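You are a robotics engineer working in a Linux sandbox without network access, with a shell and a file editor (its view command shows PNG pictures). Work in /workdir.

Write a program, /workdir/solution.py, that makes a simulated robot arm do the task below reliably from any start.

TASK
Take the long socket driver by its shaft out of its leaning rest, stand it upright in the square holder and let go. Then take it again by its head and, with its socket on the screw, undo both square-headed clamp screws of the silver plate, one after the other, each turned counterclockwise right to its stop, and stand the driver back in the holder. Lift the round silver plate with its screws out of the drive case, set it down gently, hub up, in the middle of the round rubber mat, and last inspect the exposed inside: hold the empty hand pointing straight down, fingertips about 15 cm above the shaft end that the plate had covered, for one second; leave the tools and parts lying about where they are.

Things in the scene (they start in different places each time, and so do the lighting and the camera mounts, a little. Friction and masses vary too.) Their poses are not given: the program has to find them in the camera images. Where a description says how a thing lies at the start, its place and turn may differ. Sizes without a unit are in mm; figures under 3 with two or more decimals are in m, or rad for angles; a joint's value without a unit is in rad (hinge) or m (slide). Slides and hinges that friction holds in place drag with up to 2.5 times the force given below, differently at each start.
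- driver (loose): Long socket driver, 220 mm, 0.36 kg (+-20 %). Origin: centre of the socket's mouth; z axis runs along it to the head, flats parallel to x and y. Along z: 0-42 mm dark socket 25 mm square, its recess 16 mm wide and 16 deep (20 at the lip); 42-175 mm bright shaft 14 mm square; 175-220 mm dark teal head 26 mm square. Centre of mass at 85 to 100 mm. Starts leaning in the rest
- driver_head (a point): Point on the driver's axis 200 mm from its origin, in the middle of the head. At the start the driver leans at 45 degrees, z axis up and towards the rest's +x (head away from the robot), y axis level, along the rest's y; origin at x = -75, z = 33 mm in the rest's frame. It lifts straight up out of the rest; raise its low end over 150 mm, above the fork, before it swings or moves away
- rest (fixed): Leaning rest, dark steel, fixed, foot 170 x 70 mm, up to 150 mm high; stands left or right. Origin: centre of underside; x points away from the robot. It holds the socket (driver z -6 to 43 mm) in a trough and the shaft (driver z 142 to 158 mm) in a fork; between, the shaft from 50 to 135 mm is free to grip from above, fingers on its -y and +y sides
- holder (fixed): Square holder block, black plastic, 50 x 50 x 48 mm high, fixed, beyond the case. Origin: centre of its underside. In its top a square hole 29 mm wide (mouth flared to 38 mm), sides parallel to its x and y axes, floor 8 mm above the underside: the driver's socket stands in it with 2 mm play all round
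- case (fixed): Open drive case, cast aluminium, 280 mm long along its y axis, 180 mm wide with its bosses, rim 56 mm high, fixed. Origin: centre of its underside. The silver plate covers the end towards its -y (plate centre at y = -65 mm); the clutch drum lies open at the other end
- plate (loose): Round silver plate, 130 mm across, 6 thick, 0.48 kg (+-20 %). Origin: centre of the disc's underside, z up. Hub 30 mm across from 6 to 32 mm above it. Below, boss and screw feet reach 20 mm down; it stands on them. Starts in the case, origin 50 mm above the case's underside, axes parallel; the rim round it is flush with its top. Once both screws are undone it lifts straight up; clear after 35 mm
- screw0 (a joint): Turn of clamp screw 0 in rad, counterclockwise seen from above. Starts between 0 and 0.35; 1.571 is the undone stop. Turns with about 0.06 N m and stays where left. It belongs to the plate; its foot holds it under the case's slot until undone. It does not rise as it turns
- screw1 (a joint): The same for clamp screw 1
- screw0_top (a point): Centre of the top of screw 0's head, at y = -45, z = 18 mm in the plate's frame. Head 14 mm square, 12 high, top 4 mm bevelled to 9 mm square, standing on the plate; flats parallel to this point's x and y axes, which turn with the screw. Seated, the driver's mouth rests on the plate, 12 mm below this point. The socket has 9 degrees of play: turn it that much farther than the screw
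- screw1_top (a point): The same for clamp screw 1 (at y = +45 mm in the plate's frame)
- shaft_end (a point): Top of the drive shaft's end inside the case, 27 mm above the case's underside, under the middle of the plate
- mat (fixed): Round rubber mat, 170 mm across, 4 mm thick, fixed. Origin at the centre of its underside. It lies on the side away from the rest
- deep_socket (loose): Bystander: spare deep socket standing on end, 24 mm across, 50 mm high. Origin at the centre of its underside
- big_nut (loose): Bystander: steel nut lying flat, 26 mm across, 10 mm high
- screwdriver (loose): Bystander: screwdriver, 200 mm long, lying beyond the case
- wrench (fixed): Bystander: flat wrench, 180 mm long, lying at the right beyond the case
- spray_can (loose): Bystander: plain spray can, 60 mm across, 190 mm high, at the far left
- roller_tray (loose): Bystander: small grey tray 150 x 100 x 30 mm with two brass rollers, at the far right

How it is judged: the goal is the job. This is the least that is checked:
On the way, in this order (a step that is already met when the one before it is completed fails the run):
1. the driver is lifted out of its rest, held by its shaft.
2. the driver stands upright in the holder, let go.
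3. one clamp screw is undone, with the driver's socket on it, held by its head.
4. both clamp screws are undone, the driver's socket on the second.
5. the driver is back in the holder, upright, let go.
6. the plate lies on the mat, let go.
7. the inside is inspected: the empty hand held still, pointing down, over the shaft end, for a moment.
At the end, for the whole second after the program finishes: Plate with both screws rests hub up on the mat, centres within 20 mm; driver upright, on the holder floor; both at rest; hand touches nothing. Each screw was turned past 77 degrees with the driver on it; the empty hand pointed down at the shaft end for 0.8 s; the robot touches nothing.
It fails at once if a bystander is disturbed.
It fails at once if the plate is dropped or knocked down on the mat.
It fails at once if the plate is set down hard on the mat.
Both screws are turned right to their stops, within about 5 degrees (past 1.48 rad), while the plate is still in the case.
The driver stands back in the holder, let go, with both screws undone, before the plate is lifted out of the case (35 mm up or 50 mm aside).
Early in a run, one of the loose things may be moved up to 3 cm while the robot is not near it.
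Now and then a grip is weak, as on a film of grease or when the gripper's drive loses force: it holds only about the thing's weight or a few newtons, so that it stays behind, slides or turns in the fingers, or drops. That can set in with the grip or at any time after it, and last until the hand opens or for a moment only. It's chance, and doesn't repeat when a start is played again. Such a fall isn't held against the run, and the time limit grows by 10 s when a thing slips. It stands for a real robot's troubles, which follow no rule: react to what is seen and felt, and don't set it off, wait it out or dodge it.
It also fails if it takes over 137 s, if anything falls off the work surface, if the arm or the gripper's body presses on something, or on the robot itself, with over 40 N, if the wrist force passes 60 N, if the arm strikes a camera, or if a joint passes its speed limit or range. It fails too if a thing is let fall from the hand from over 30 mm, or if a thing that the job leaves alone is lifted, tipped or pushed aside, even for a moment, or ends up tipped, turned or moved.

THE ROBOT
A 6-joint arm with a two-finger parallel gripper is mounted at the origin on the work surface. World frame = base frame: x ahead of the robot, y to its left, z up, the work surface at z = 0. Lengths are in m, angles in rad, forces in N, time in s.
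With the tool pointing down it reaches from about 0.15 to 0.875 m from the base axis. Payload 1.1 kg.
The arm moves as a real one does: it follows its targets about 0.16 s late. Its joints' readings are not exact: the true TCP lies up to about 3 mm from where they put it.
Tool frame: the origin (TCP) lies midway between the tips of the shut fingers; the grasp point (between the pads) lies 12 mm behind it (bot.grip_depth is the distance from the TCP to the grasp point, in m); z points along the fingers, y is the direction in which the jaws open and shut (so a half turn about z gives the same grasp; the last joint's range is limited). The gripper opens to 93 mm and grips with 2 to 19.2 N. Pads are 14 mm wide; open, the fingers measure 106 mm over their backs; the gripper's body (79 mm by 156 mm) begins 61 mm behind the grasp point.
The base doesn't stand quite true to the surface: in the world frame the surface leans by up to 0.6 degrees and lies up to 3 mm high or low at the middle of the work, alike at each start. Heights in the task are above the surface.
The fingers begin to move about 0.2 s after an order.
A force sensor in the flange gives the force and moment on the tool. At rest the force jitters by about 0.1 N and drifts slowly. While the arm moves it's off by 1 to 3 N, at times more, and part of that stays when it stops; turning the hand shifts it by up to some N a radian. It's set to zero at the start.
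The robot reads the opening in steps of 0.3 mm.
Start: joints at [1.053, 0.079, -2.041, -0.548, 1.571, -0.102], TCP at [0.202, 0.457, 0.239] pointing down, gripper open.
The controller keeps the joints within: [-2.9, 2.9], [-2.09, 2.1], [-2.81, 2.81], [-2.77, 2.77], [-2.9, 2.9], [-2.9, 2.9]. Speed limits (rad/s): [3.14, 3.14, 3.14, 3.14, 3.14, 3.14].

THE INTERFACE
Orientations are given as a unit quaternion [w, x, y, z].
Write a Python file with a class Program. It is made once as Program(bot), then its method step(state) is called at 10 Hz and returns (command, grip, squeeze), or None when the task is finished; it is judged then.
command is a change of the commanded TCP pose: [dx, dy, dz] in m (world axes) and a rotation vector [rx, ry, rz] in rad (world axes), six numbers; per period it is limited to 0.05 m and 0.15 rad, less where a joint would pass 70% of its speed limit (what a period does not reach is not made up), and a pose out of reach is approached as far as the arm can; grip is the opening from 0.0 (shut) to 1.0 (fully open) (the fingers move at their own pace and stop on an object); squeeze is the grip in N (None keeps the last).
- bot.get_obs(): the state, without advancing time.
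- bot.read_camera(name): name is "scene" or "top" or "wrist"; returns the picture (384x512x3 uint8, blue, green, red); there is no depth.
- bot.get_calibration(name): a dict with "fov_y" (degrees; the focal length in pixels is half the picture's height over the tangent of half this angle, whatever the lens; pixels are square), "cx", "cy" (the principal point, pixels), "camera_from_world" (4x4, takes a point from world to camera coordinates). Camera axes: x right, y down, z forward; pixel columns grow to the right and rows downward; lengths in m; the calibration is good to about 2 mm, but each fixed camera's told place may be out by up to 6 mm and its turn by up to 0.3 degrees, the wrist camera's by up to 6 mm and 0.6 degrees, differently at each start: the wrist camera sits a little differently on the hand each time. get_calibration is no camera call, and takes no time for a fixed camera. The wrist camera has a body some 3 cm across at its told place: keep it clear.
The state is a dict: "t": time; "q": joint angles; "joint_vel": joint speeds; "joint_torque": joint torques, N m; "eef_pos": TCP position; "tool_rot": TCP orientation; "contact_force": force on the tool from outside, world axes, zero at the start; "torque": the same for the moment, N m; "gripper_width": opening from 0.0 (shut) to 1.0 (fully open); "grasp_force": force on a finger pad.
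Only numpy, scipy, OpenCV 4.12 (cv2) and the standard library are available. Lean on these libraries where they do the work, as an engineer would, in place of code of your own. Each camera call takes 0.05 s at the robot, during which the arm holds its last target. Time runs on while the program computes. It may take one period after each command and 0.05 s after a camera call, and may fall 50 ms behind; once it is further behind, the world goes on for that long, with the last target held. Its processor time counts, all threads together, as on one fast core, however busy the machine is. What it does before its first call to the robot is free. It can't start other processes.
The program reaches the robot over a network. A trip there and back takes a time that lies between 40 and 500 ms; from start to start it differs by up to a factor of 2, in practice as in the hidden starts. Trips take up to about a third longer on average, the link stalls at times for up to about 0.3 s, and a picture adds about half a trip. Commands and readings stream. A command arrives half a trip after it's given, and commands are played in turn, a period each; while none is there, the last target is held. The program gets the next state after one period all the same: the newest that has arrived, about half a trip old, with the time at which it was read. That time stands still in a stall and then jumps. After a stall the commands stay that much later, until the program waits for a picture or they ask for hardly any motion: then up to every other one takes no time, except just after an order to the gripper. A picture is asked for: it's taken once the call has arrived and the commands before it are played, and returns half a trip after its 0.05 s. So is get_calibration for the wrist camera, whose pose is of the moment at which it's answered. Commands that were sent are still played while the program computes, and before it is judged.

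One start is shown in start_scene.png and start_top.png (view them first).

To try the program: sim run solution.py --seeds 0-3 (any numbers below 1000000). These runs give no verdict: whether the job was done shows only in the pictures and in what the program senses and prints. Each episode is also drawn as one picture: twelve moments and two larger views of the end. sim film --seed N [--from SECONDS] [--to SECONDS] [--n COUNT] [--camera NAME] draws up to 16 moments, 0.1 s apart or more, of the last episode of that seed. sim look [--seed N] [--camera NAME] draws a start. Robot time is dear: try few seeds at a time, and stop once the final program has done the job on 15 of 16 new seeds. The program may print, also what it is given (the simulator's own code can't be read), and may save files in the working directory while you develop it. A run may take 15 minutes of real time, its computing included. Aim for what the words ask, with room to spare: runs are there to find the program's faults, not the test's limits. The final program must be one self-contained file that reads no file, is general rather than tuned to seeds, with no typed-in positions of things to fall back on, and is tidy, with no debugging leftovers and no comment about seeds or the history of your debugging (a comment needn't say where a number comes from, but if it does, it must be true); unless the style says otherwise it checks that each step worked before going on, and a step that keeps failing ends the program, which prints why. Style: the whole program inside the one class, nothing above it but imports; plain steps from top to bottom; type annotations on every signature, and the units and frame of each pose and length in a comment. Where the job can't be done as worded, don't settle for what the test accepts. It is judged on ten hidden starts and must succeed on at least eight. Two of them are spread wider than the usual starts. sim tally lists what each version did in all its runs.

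View /workdir/start_scene.png

View /workdir/start_top.png

```bash
cd /workdir; ls -la; sim --help; sim run --help; sim film --help; sim look --help; nproc; python3 -c "import numpy,scipy,cv2,sys;print(sys.version,numpy.__version__,scipy.__version__,cv2.__version__)"
```

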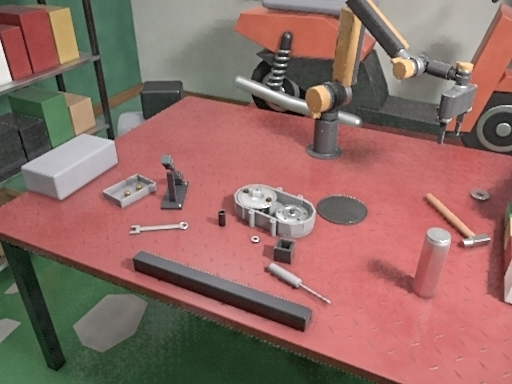

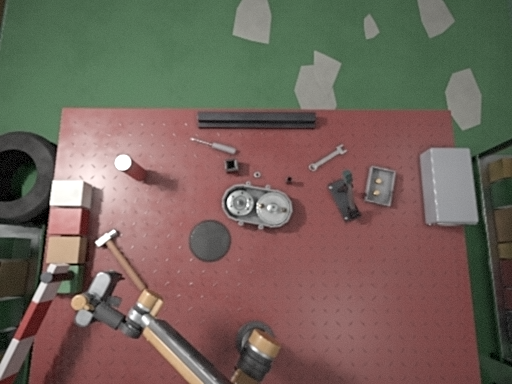

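```text
total 580
drwxr-xr-x  3 agent agent   4096 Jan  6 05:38 .
drwxr-xr-x 23 root  root    4096 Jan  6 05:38 ..
drwxr-xr-x  2 agent agent   4096 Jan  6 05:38 pics
-rw-r--r--  1 agent agent 291804 Jan  1  1970 start_scene.png
-rw-r--r--  1 agent agent 285607 Jan  1  1970 start_top.png
usage: sim [-h] {run,look,film,tally} ...

positional arguments:
  {run,look,film,tally}

options:
  -h, --help            show this help message and exit
usage: sim run [-h] [--seeds SEEDS] [--film] program

positional arguments:
  program

options:
  -h, --help     show this help message and exit
  --seeds SEEDS
  --film
usage: sim film [-h] [--seed SEED] [--from START] [--to STOP] [--n N]
                [--camera CAMERA]

options:
  -h, --help       show this help message and exit
  --seed SEED
  --from START
  --to STOP
  --n N
  --camera CAMERA
usage: sim look [-h] [--seed SEED] [--camera CAMERA]

options:
  -h, --help       show this help message and exit
  --seed SEED
  --camera CAMERA
4
3.13.15 (main, Aug  5 2026, 12:25:43) [GCC 15.3.0] 2.3.5 1.16.1 4.12.0
```

```bash
cd /workdir; ls pics; for s in 1 2 3; do sim look --seed $s --camera top; done; sim look --seed 1 --camera wrist; sim look --seed 1; ls pics; sim tally
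```

```bash
cd /workdir; mkdir -p d; cat > probe0.py <<'E'
import numpy as np, cv2, pickle, time
class Program:
    def __init__(s,bot):
        s.bot=bot; s.n=0
        np.set_printoptions(precision=4,suppress=True)
        o=bot.get_obs(); print(o); print([a for a in dir(bot) if not a.startswith('_')], bot.grip_depth)
        D={'obs':o}
        for c in ('scene','top','wrist'):
            k=bot.get_calibration(c); print(c,k); D[c]=(bot.read_camera(c),k); print(bot.get_obs()['t'])
        pickle.dump(D,open('d/s_%d.pkl'%int(time.time()*1000),'wb'))
    def step(s,st):
        print(st['t']); s.n+=1
        if s.n>3: return None
        return np.zeros(6),1.0,None
E
sim run probe0.py --seeds 0; ls d pics
```

```text
picture: /workdir/pics/look_1.png
picture: /workdir/pics/look_2.png
picture: /workdir/pics/look_3.png
picture: /workdir/pics/look_4.png
picture: /workdir/pics/look_5.png
look_1.png
look_2.png
look_3.png
look_4.png
look_5.png
no runs yet
```

```text
seed 0: ran (3.33 s)
  peaks (forces smoothed over 0.04 s; joint_speed as a share of its limit): {'wrist_N': 0.04, 'joint_speed': 0.0}
  printed:
    {'t': 0.0, 'q': array([ 1.0527,  0.0789, -2.0417, -0.5476,  1.5708, -0.1023]), 'joint_vel': array([ 0.0007, -0.0044, -0.0012, -0.0008, -0.0016, -0.0001]), 'joint_torque': array([ -0.0341, -12.2908,   8.5391,  -1.6652,  -0.0073,   0.0013]), 'eef_pos': array([0.2016, 0.4569, 0.2377]), 'tool_rot': array([ 0.0005,  0.8378,  0.5459, -0.001 ]), 'contact_force': array([0., 0., 0.]), 'torque': array([-0.    , -0.0005,  0.0003]), 'grasp_force': 0.0, 'gripper_width': 1.0011168384879725}
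    ['PlanningError', 'get_calibration', 'get_obs', 'grip_depth', 'read_camera'] 0.0115
    scene {'fov_y': 46.14971245289291, 'cx': 260.20812139144743, 'cy': 187.02404089217274, 'camera_from_world': array([[-0.403 ,  0.9152,  0.0057,  0.2238],
           [ 0.4946,  0.2231, -0.84  , -0.1664],
           [-0.77  , -0.3357, -0.5426,  1.8663],
           [ 0.    ,  0.    ,  0.    ,  1.    ]])}
    0.2667
    top {'fov_y': 59.12885230692896, 'cx': 256.7482099966833, 'cy': 191.36138079119988, 'camera_from_world': array([[-0.0073, -1.    ,  0.006 , -0.0223],
           [-0.9822,  0.006 , -0.1876,  0.5666],
           [ 0.1876, -0.0072, -0.9822,  1.2728],
           [ 0.    ,  0.    ,  0.    ,  1.    ]])}
    0.7083
    wrist {'fov_y': 61.22651799354543, 'cx': 266.12376466165017, 'cy': 188.308704176181, 'camera_from_world': array([[ 0.9149, -0.4036, -0.0009, -0.0234],
           [-0.3878, -0.8797,  0.2753,  0.4434],
           [-0.1119, -0.2515, -0.9614,  0.5229],
           [ 0.    ,  0.    ,  0.    ,  1.    ]])}
    1.4083
    1.4083
    1.5083
    1.6417
    1.7083
seed 0 drawn, picture: /workdir/pics/film_1_0.png
1 run
d:
s_1799213919429.pkl

pics:
film_1_0.png
look_1.png
look_2.png
look_3.png
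look_4.png
look_5.png
```

```bash
cd /workdir; python3 -c "
import cv2,numpy as np
I=[cv2.imread(f'pics/look_{i}.png') for i in range(1,6)]
print([i.shape for i in I])
cv2.imwrite('d/m.png',np.vstack([np.hstack(I[:3]),np.hstack([I[3],I[4],I[4]*0])]))
a=cv2.imread('start_top.png');cv2.imwrite('d/z.png',cv2.resize(a[100:290,100:420],None,fx=4,fy=4,interpolation=cv2.INTER_CUBIC))
a=cv2.imread('start_scene.png');cv2.imwrite('d/z2.png',cv2.resize(a[130:320,90:410],None,fx=4,fy=4,interpolation=cv2.INTER_CUBIC))
"
```

View /workdir/d/m.png

View /workdir/d/z.png

View /workdir/d/z2.png

View /workdir/pics/film_1_0.png

```text
[(384, 512, 3), (384, 512, 3), (384, 512, 3), (384, 512, 3), (384, 512, 3)]
```

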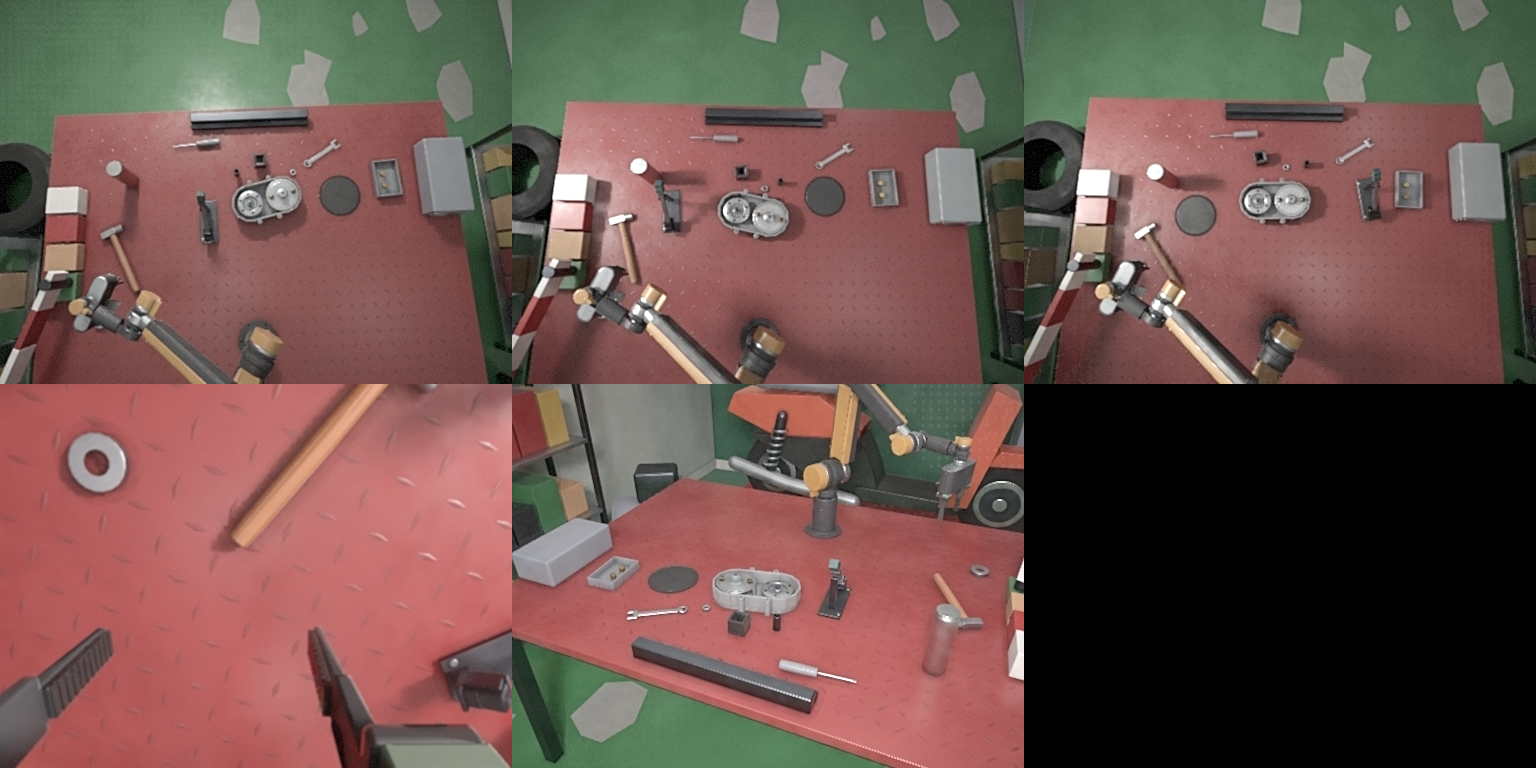

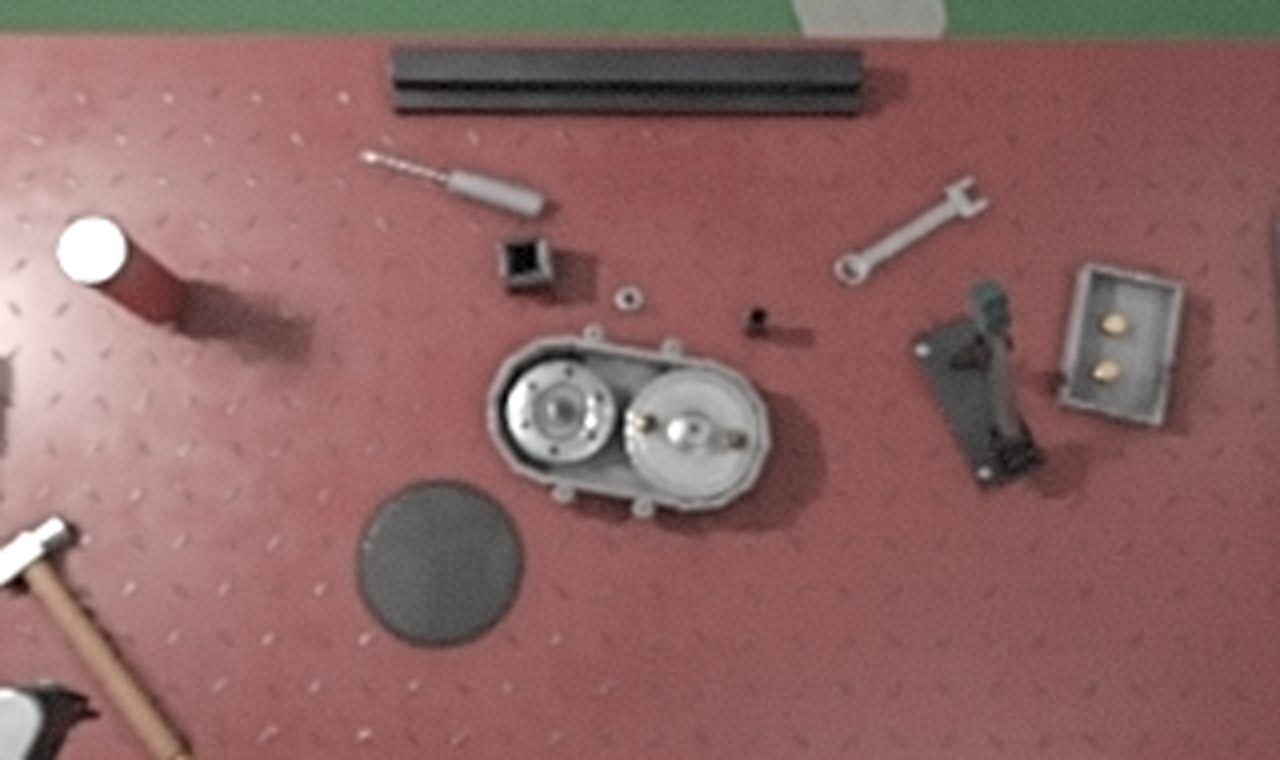

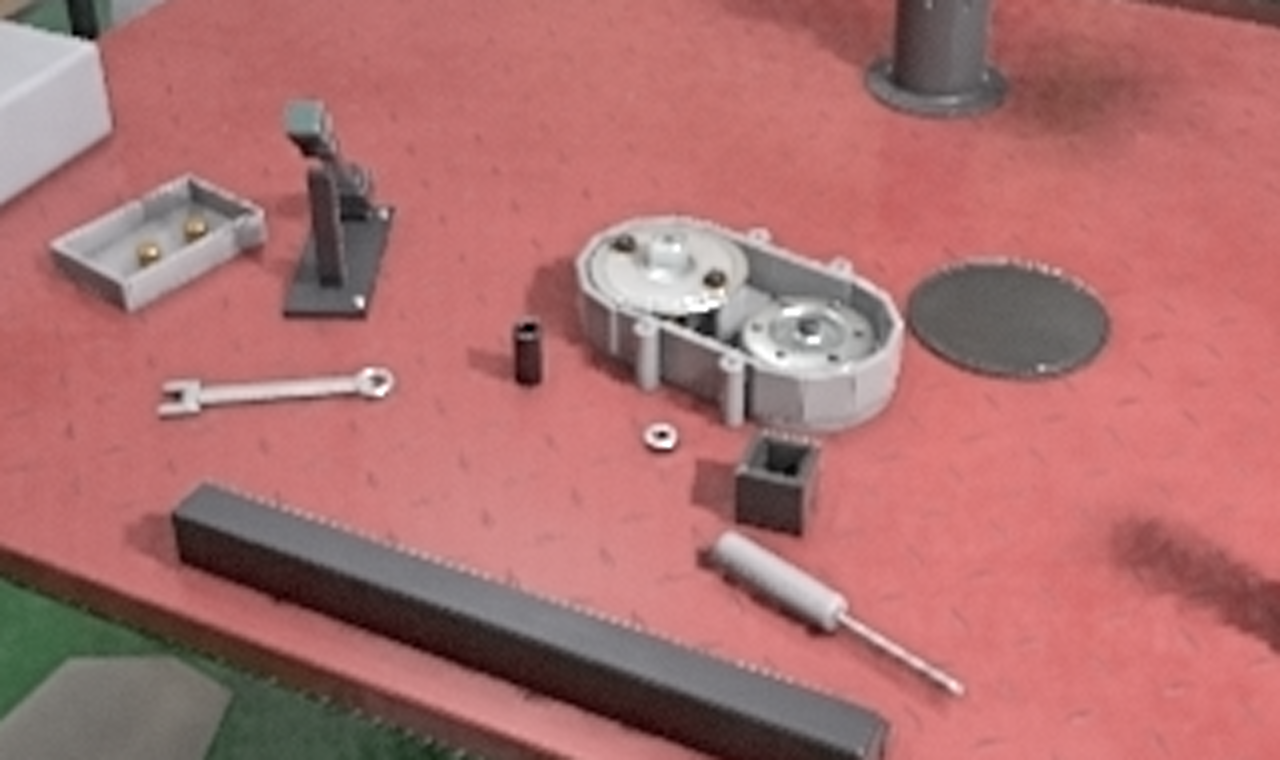

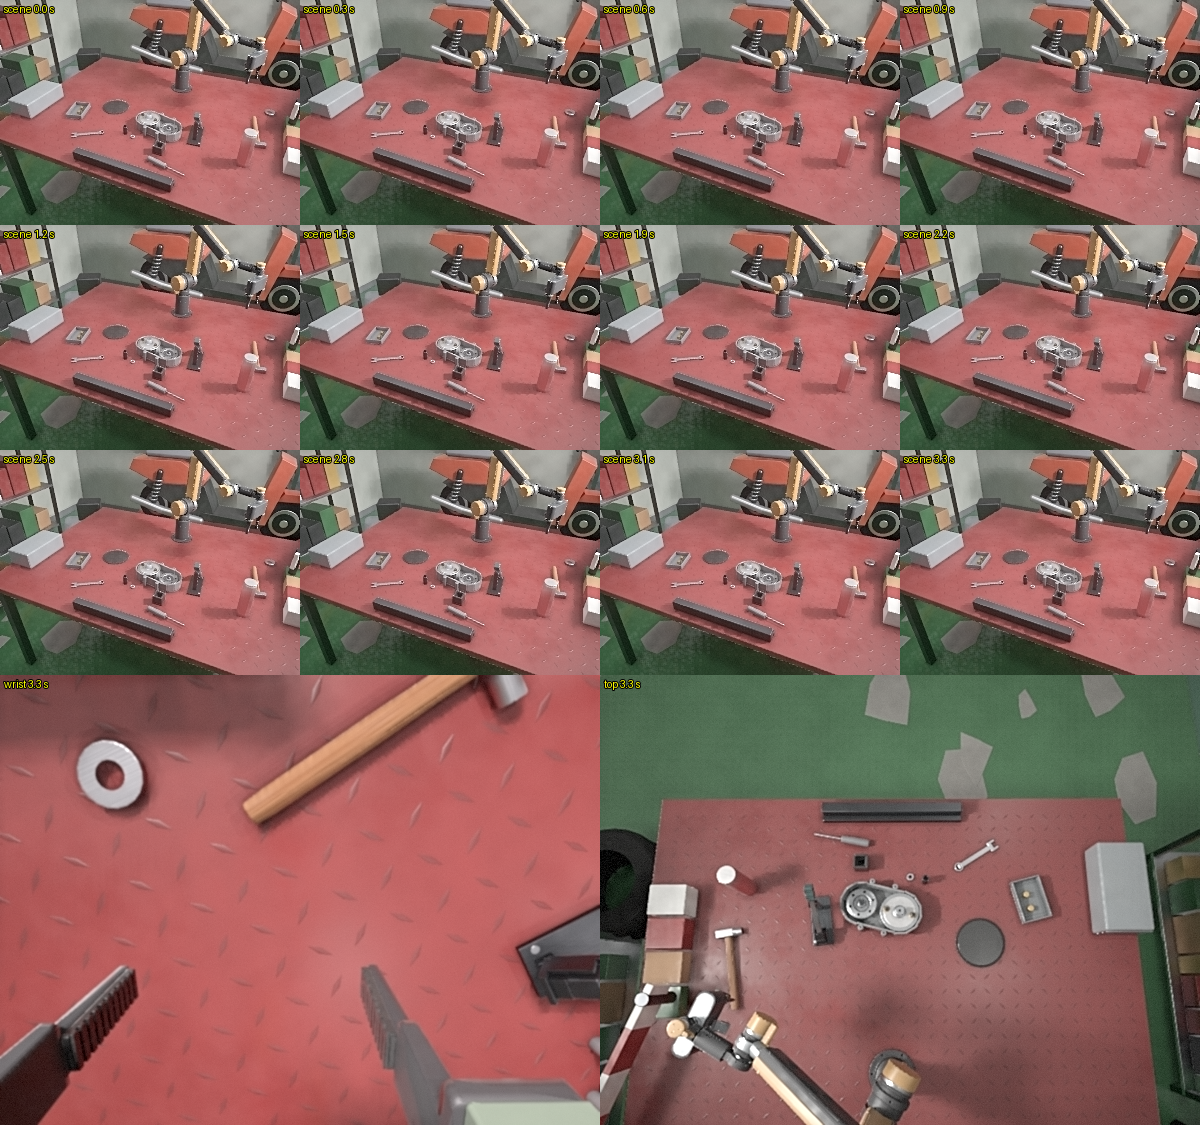

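```bash
cd /workdir; cat > probe1.py <<'E'
import numpy as np, cv2, pickle, time
from scipy.spatial.transform import Rotation as Ro
class Program:
    def __init__(s,bot):
        s.bot=bot; o=bot.get_obs(); s.st=o
        s.p=np.array(o['eef_pos']); s.R=Ro.from_quat(o['tool_rot'],scalar_first=True)
        s.log=[]; s.pics=[]; s.g=1.0; s.gen=s.run()
    def down(s,yaw,tilt=0,roll=0): return Ro.from_euler('z',yaw)*Ro.from_euler('y',-tilt)*Ro.from_euler('x',np.pi+roll)
    def move(s,p,R,v=.3,w=.9):
        p0,R0=s.p.copy(),s.R; rv=(R*R0.inv()).as_rotvec()
        n=int(np.ceil(max(np.linalg.norm(p-p0)/v,np.linalg.norm(rv)/w,.3)*15))
        for i in range(1,n+1):
            u=i/n; u=u*u*(3-2*u); pn=p0+u*(p-p0); Rn=Ro.from_rotvec(u*rv)*R0
            c=np.r_[pn-s.p,(Rn*s.R.inv()).as_rotvec()]; s.p,s.R=pn,Rn
            yield c
    def wait(s,n):
        for i in range(n): yield np.zeros(6)
    def pic(s,c):
        t=s.st['t']; im=s.bot.read_camera(c); o=s.bot.get_obs(); k=s.bot.get_calibration(c); s.pics.append((c,im,k,o,s.bot.get_obs(),t))
    def run(s):
        s.pic('top'); s.pic('scene'); s.pic('wrist')
        for p,y,t,r in [((.42,.27,.26),.3,0,0),((.50,.0,.20),0,0,0),((.55,.0,.20),-1.5,0,0),((.42,-.27,.26),-.3,0,0),((.5,-.1,.3),0,.8,.2)]:
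            yield from s.move(np.array(p),s.down(y,t,r)); yield from s.wait(6); s.pic('wrist')
        s.g=0.; yield from s.wait(15); s.pic('wrist')
        pickle.dump((s.log,s.pics),open('d/p1_%d.pkl'%int(time.time()*1000),'wb'))
    def step(s,st):
        s.st=st
        c=next(s.gen,None)
        s.log.append((st,s.p.copy(),s.R.as_quat(),s.g))
        return None if c is None else (c,s.g,19.2)
E
time sim run probe1.py --seeds 1-4; ls d
```

```text
seed 1: ran (22.11 s)
  peaks (forces smoothed over 0.04 s; joint_speed as a share of its limit): {'wrist_N': 0.48, 'joint_speed': 0.43}
seed 2: ran (21.55 s)
  peaks (forces smoothed over 0.04 s; joint_speed as a share of its limit): {'wrist_N': 0.65, 'joint_speed': 0.43}
seed 3: ran (25.06 s)
  peaks (forces smoothed over 0.04 s; joint_speed as a share of its limit): {'wrist_N': 0.98, 'joint_speed': 0.43}
seed 4: ran (24.14 s)
  peaks (forces smoothed over 0.04 s; joint_speed as a share of its limit): {'wrist_N': 0.53, 'joint_speed': 0.43}
seed 1 drawn, picture: /workdir/pics/film_5_1.png
seed 2 drawn, picture: /workdir/pics/film_5_2.png
seed 3 drawn, picture: /workdir/pics/film_5_3.png
seed 4 drawn, picture: /workdir/pics/film_5_4.png
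4 run
m.png
p1_1799213995641.pkl
p1_1799213996008.pkl
p1_1799213997410.pkl
p1_1799213997623.pkl
s_1799213919429.pkl
z.png
z2.png

real	0m17.887s
user	0m0.022s
sys	0m0.005s
```

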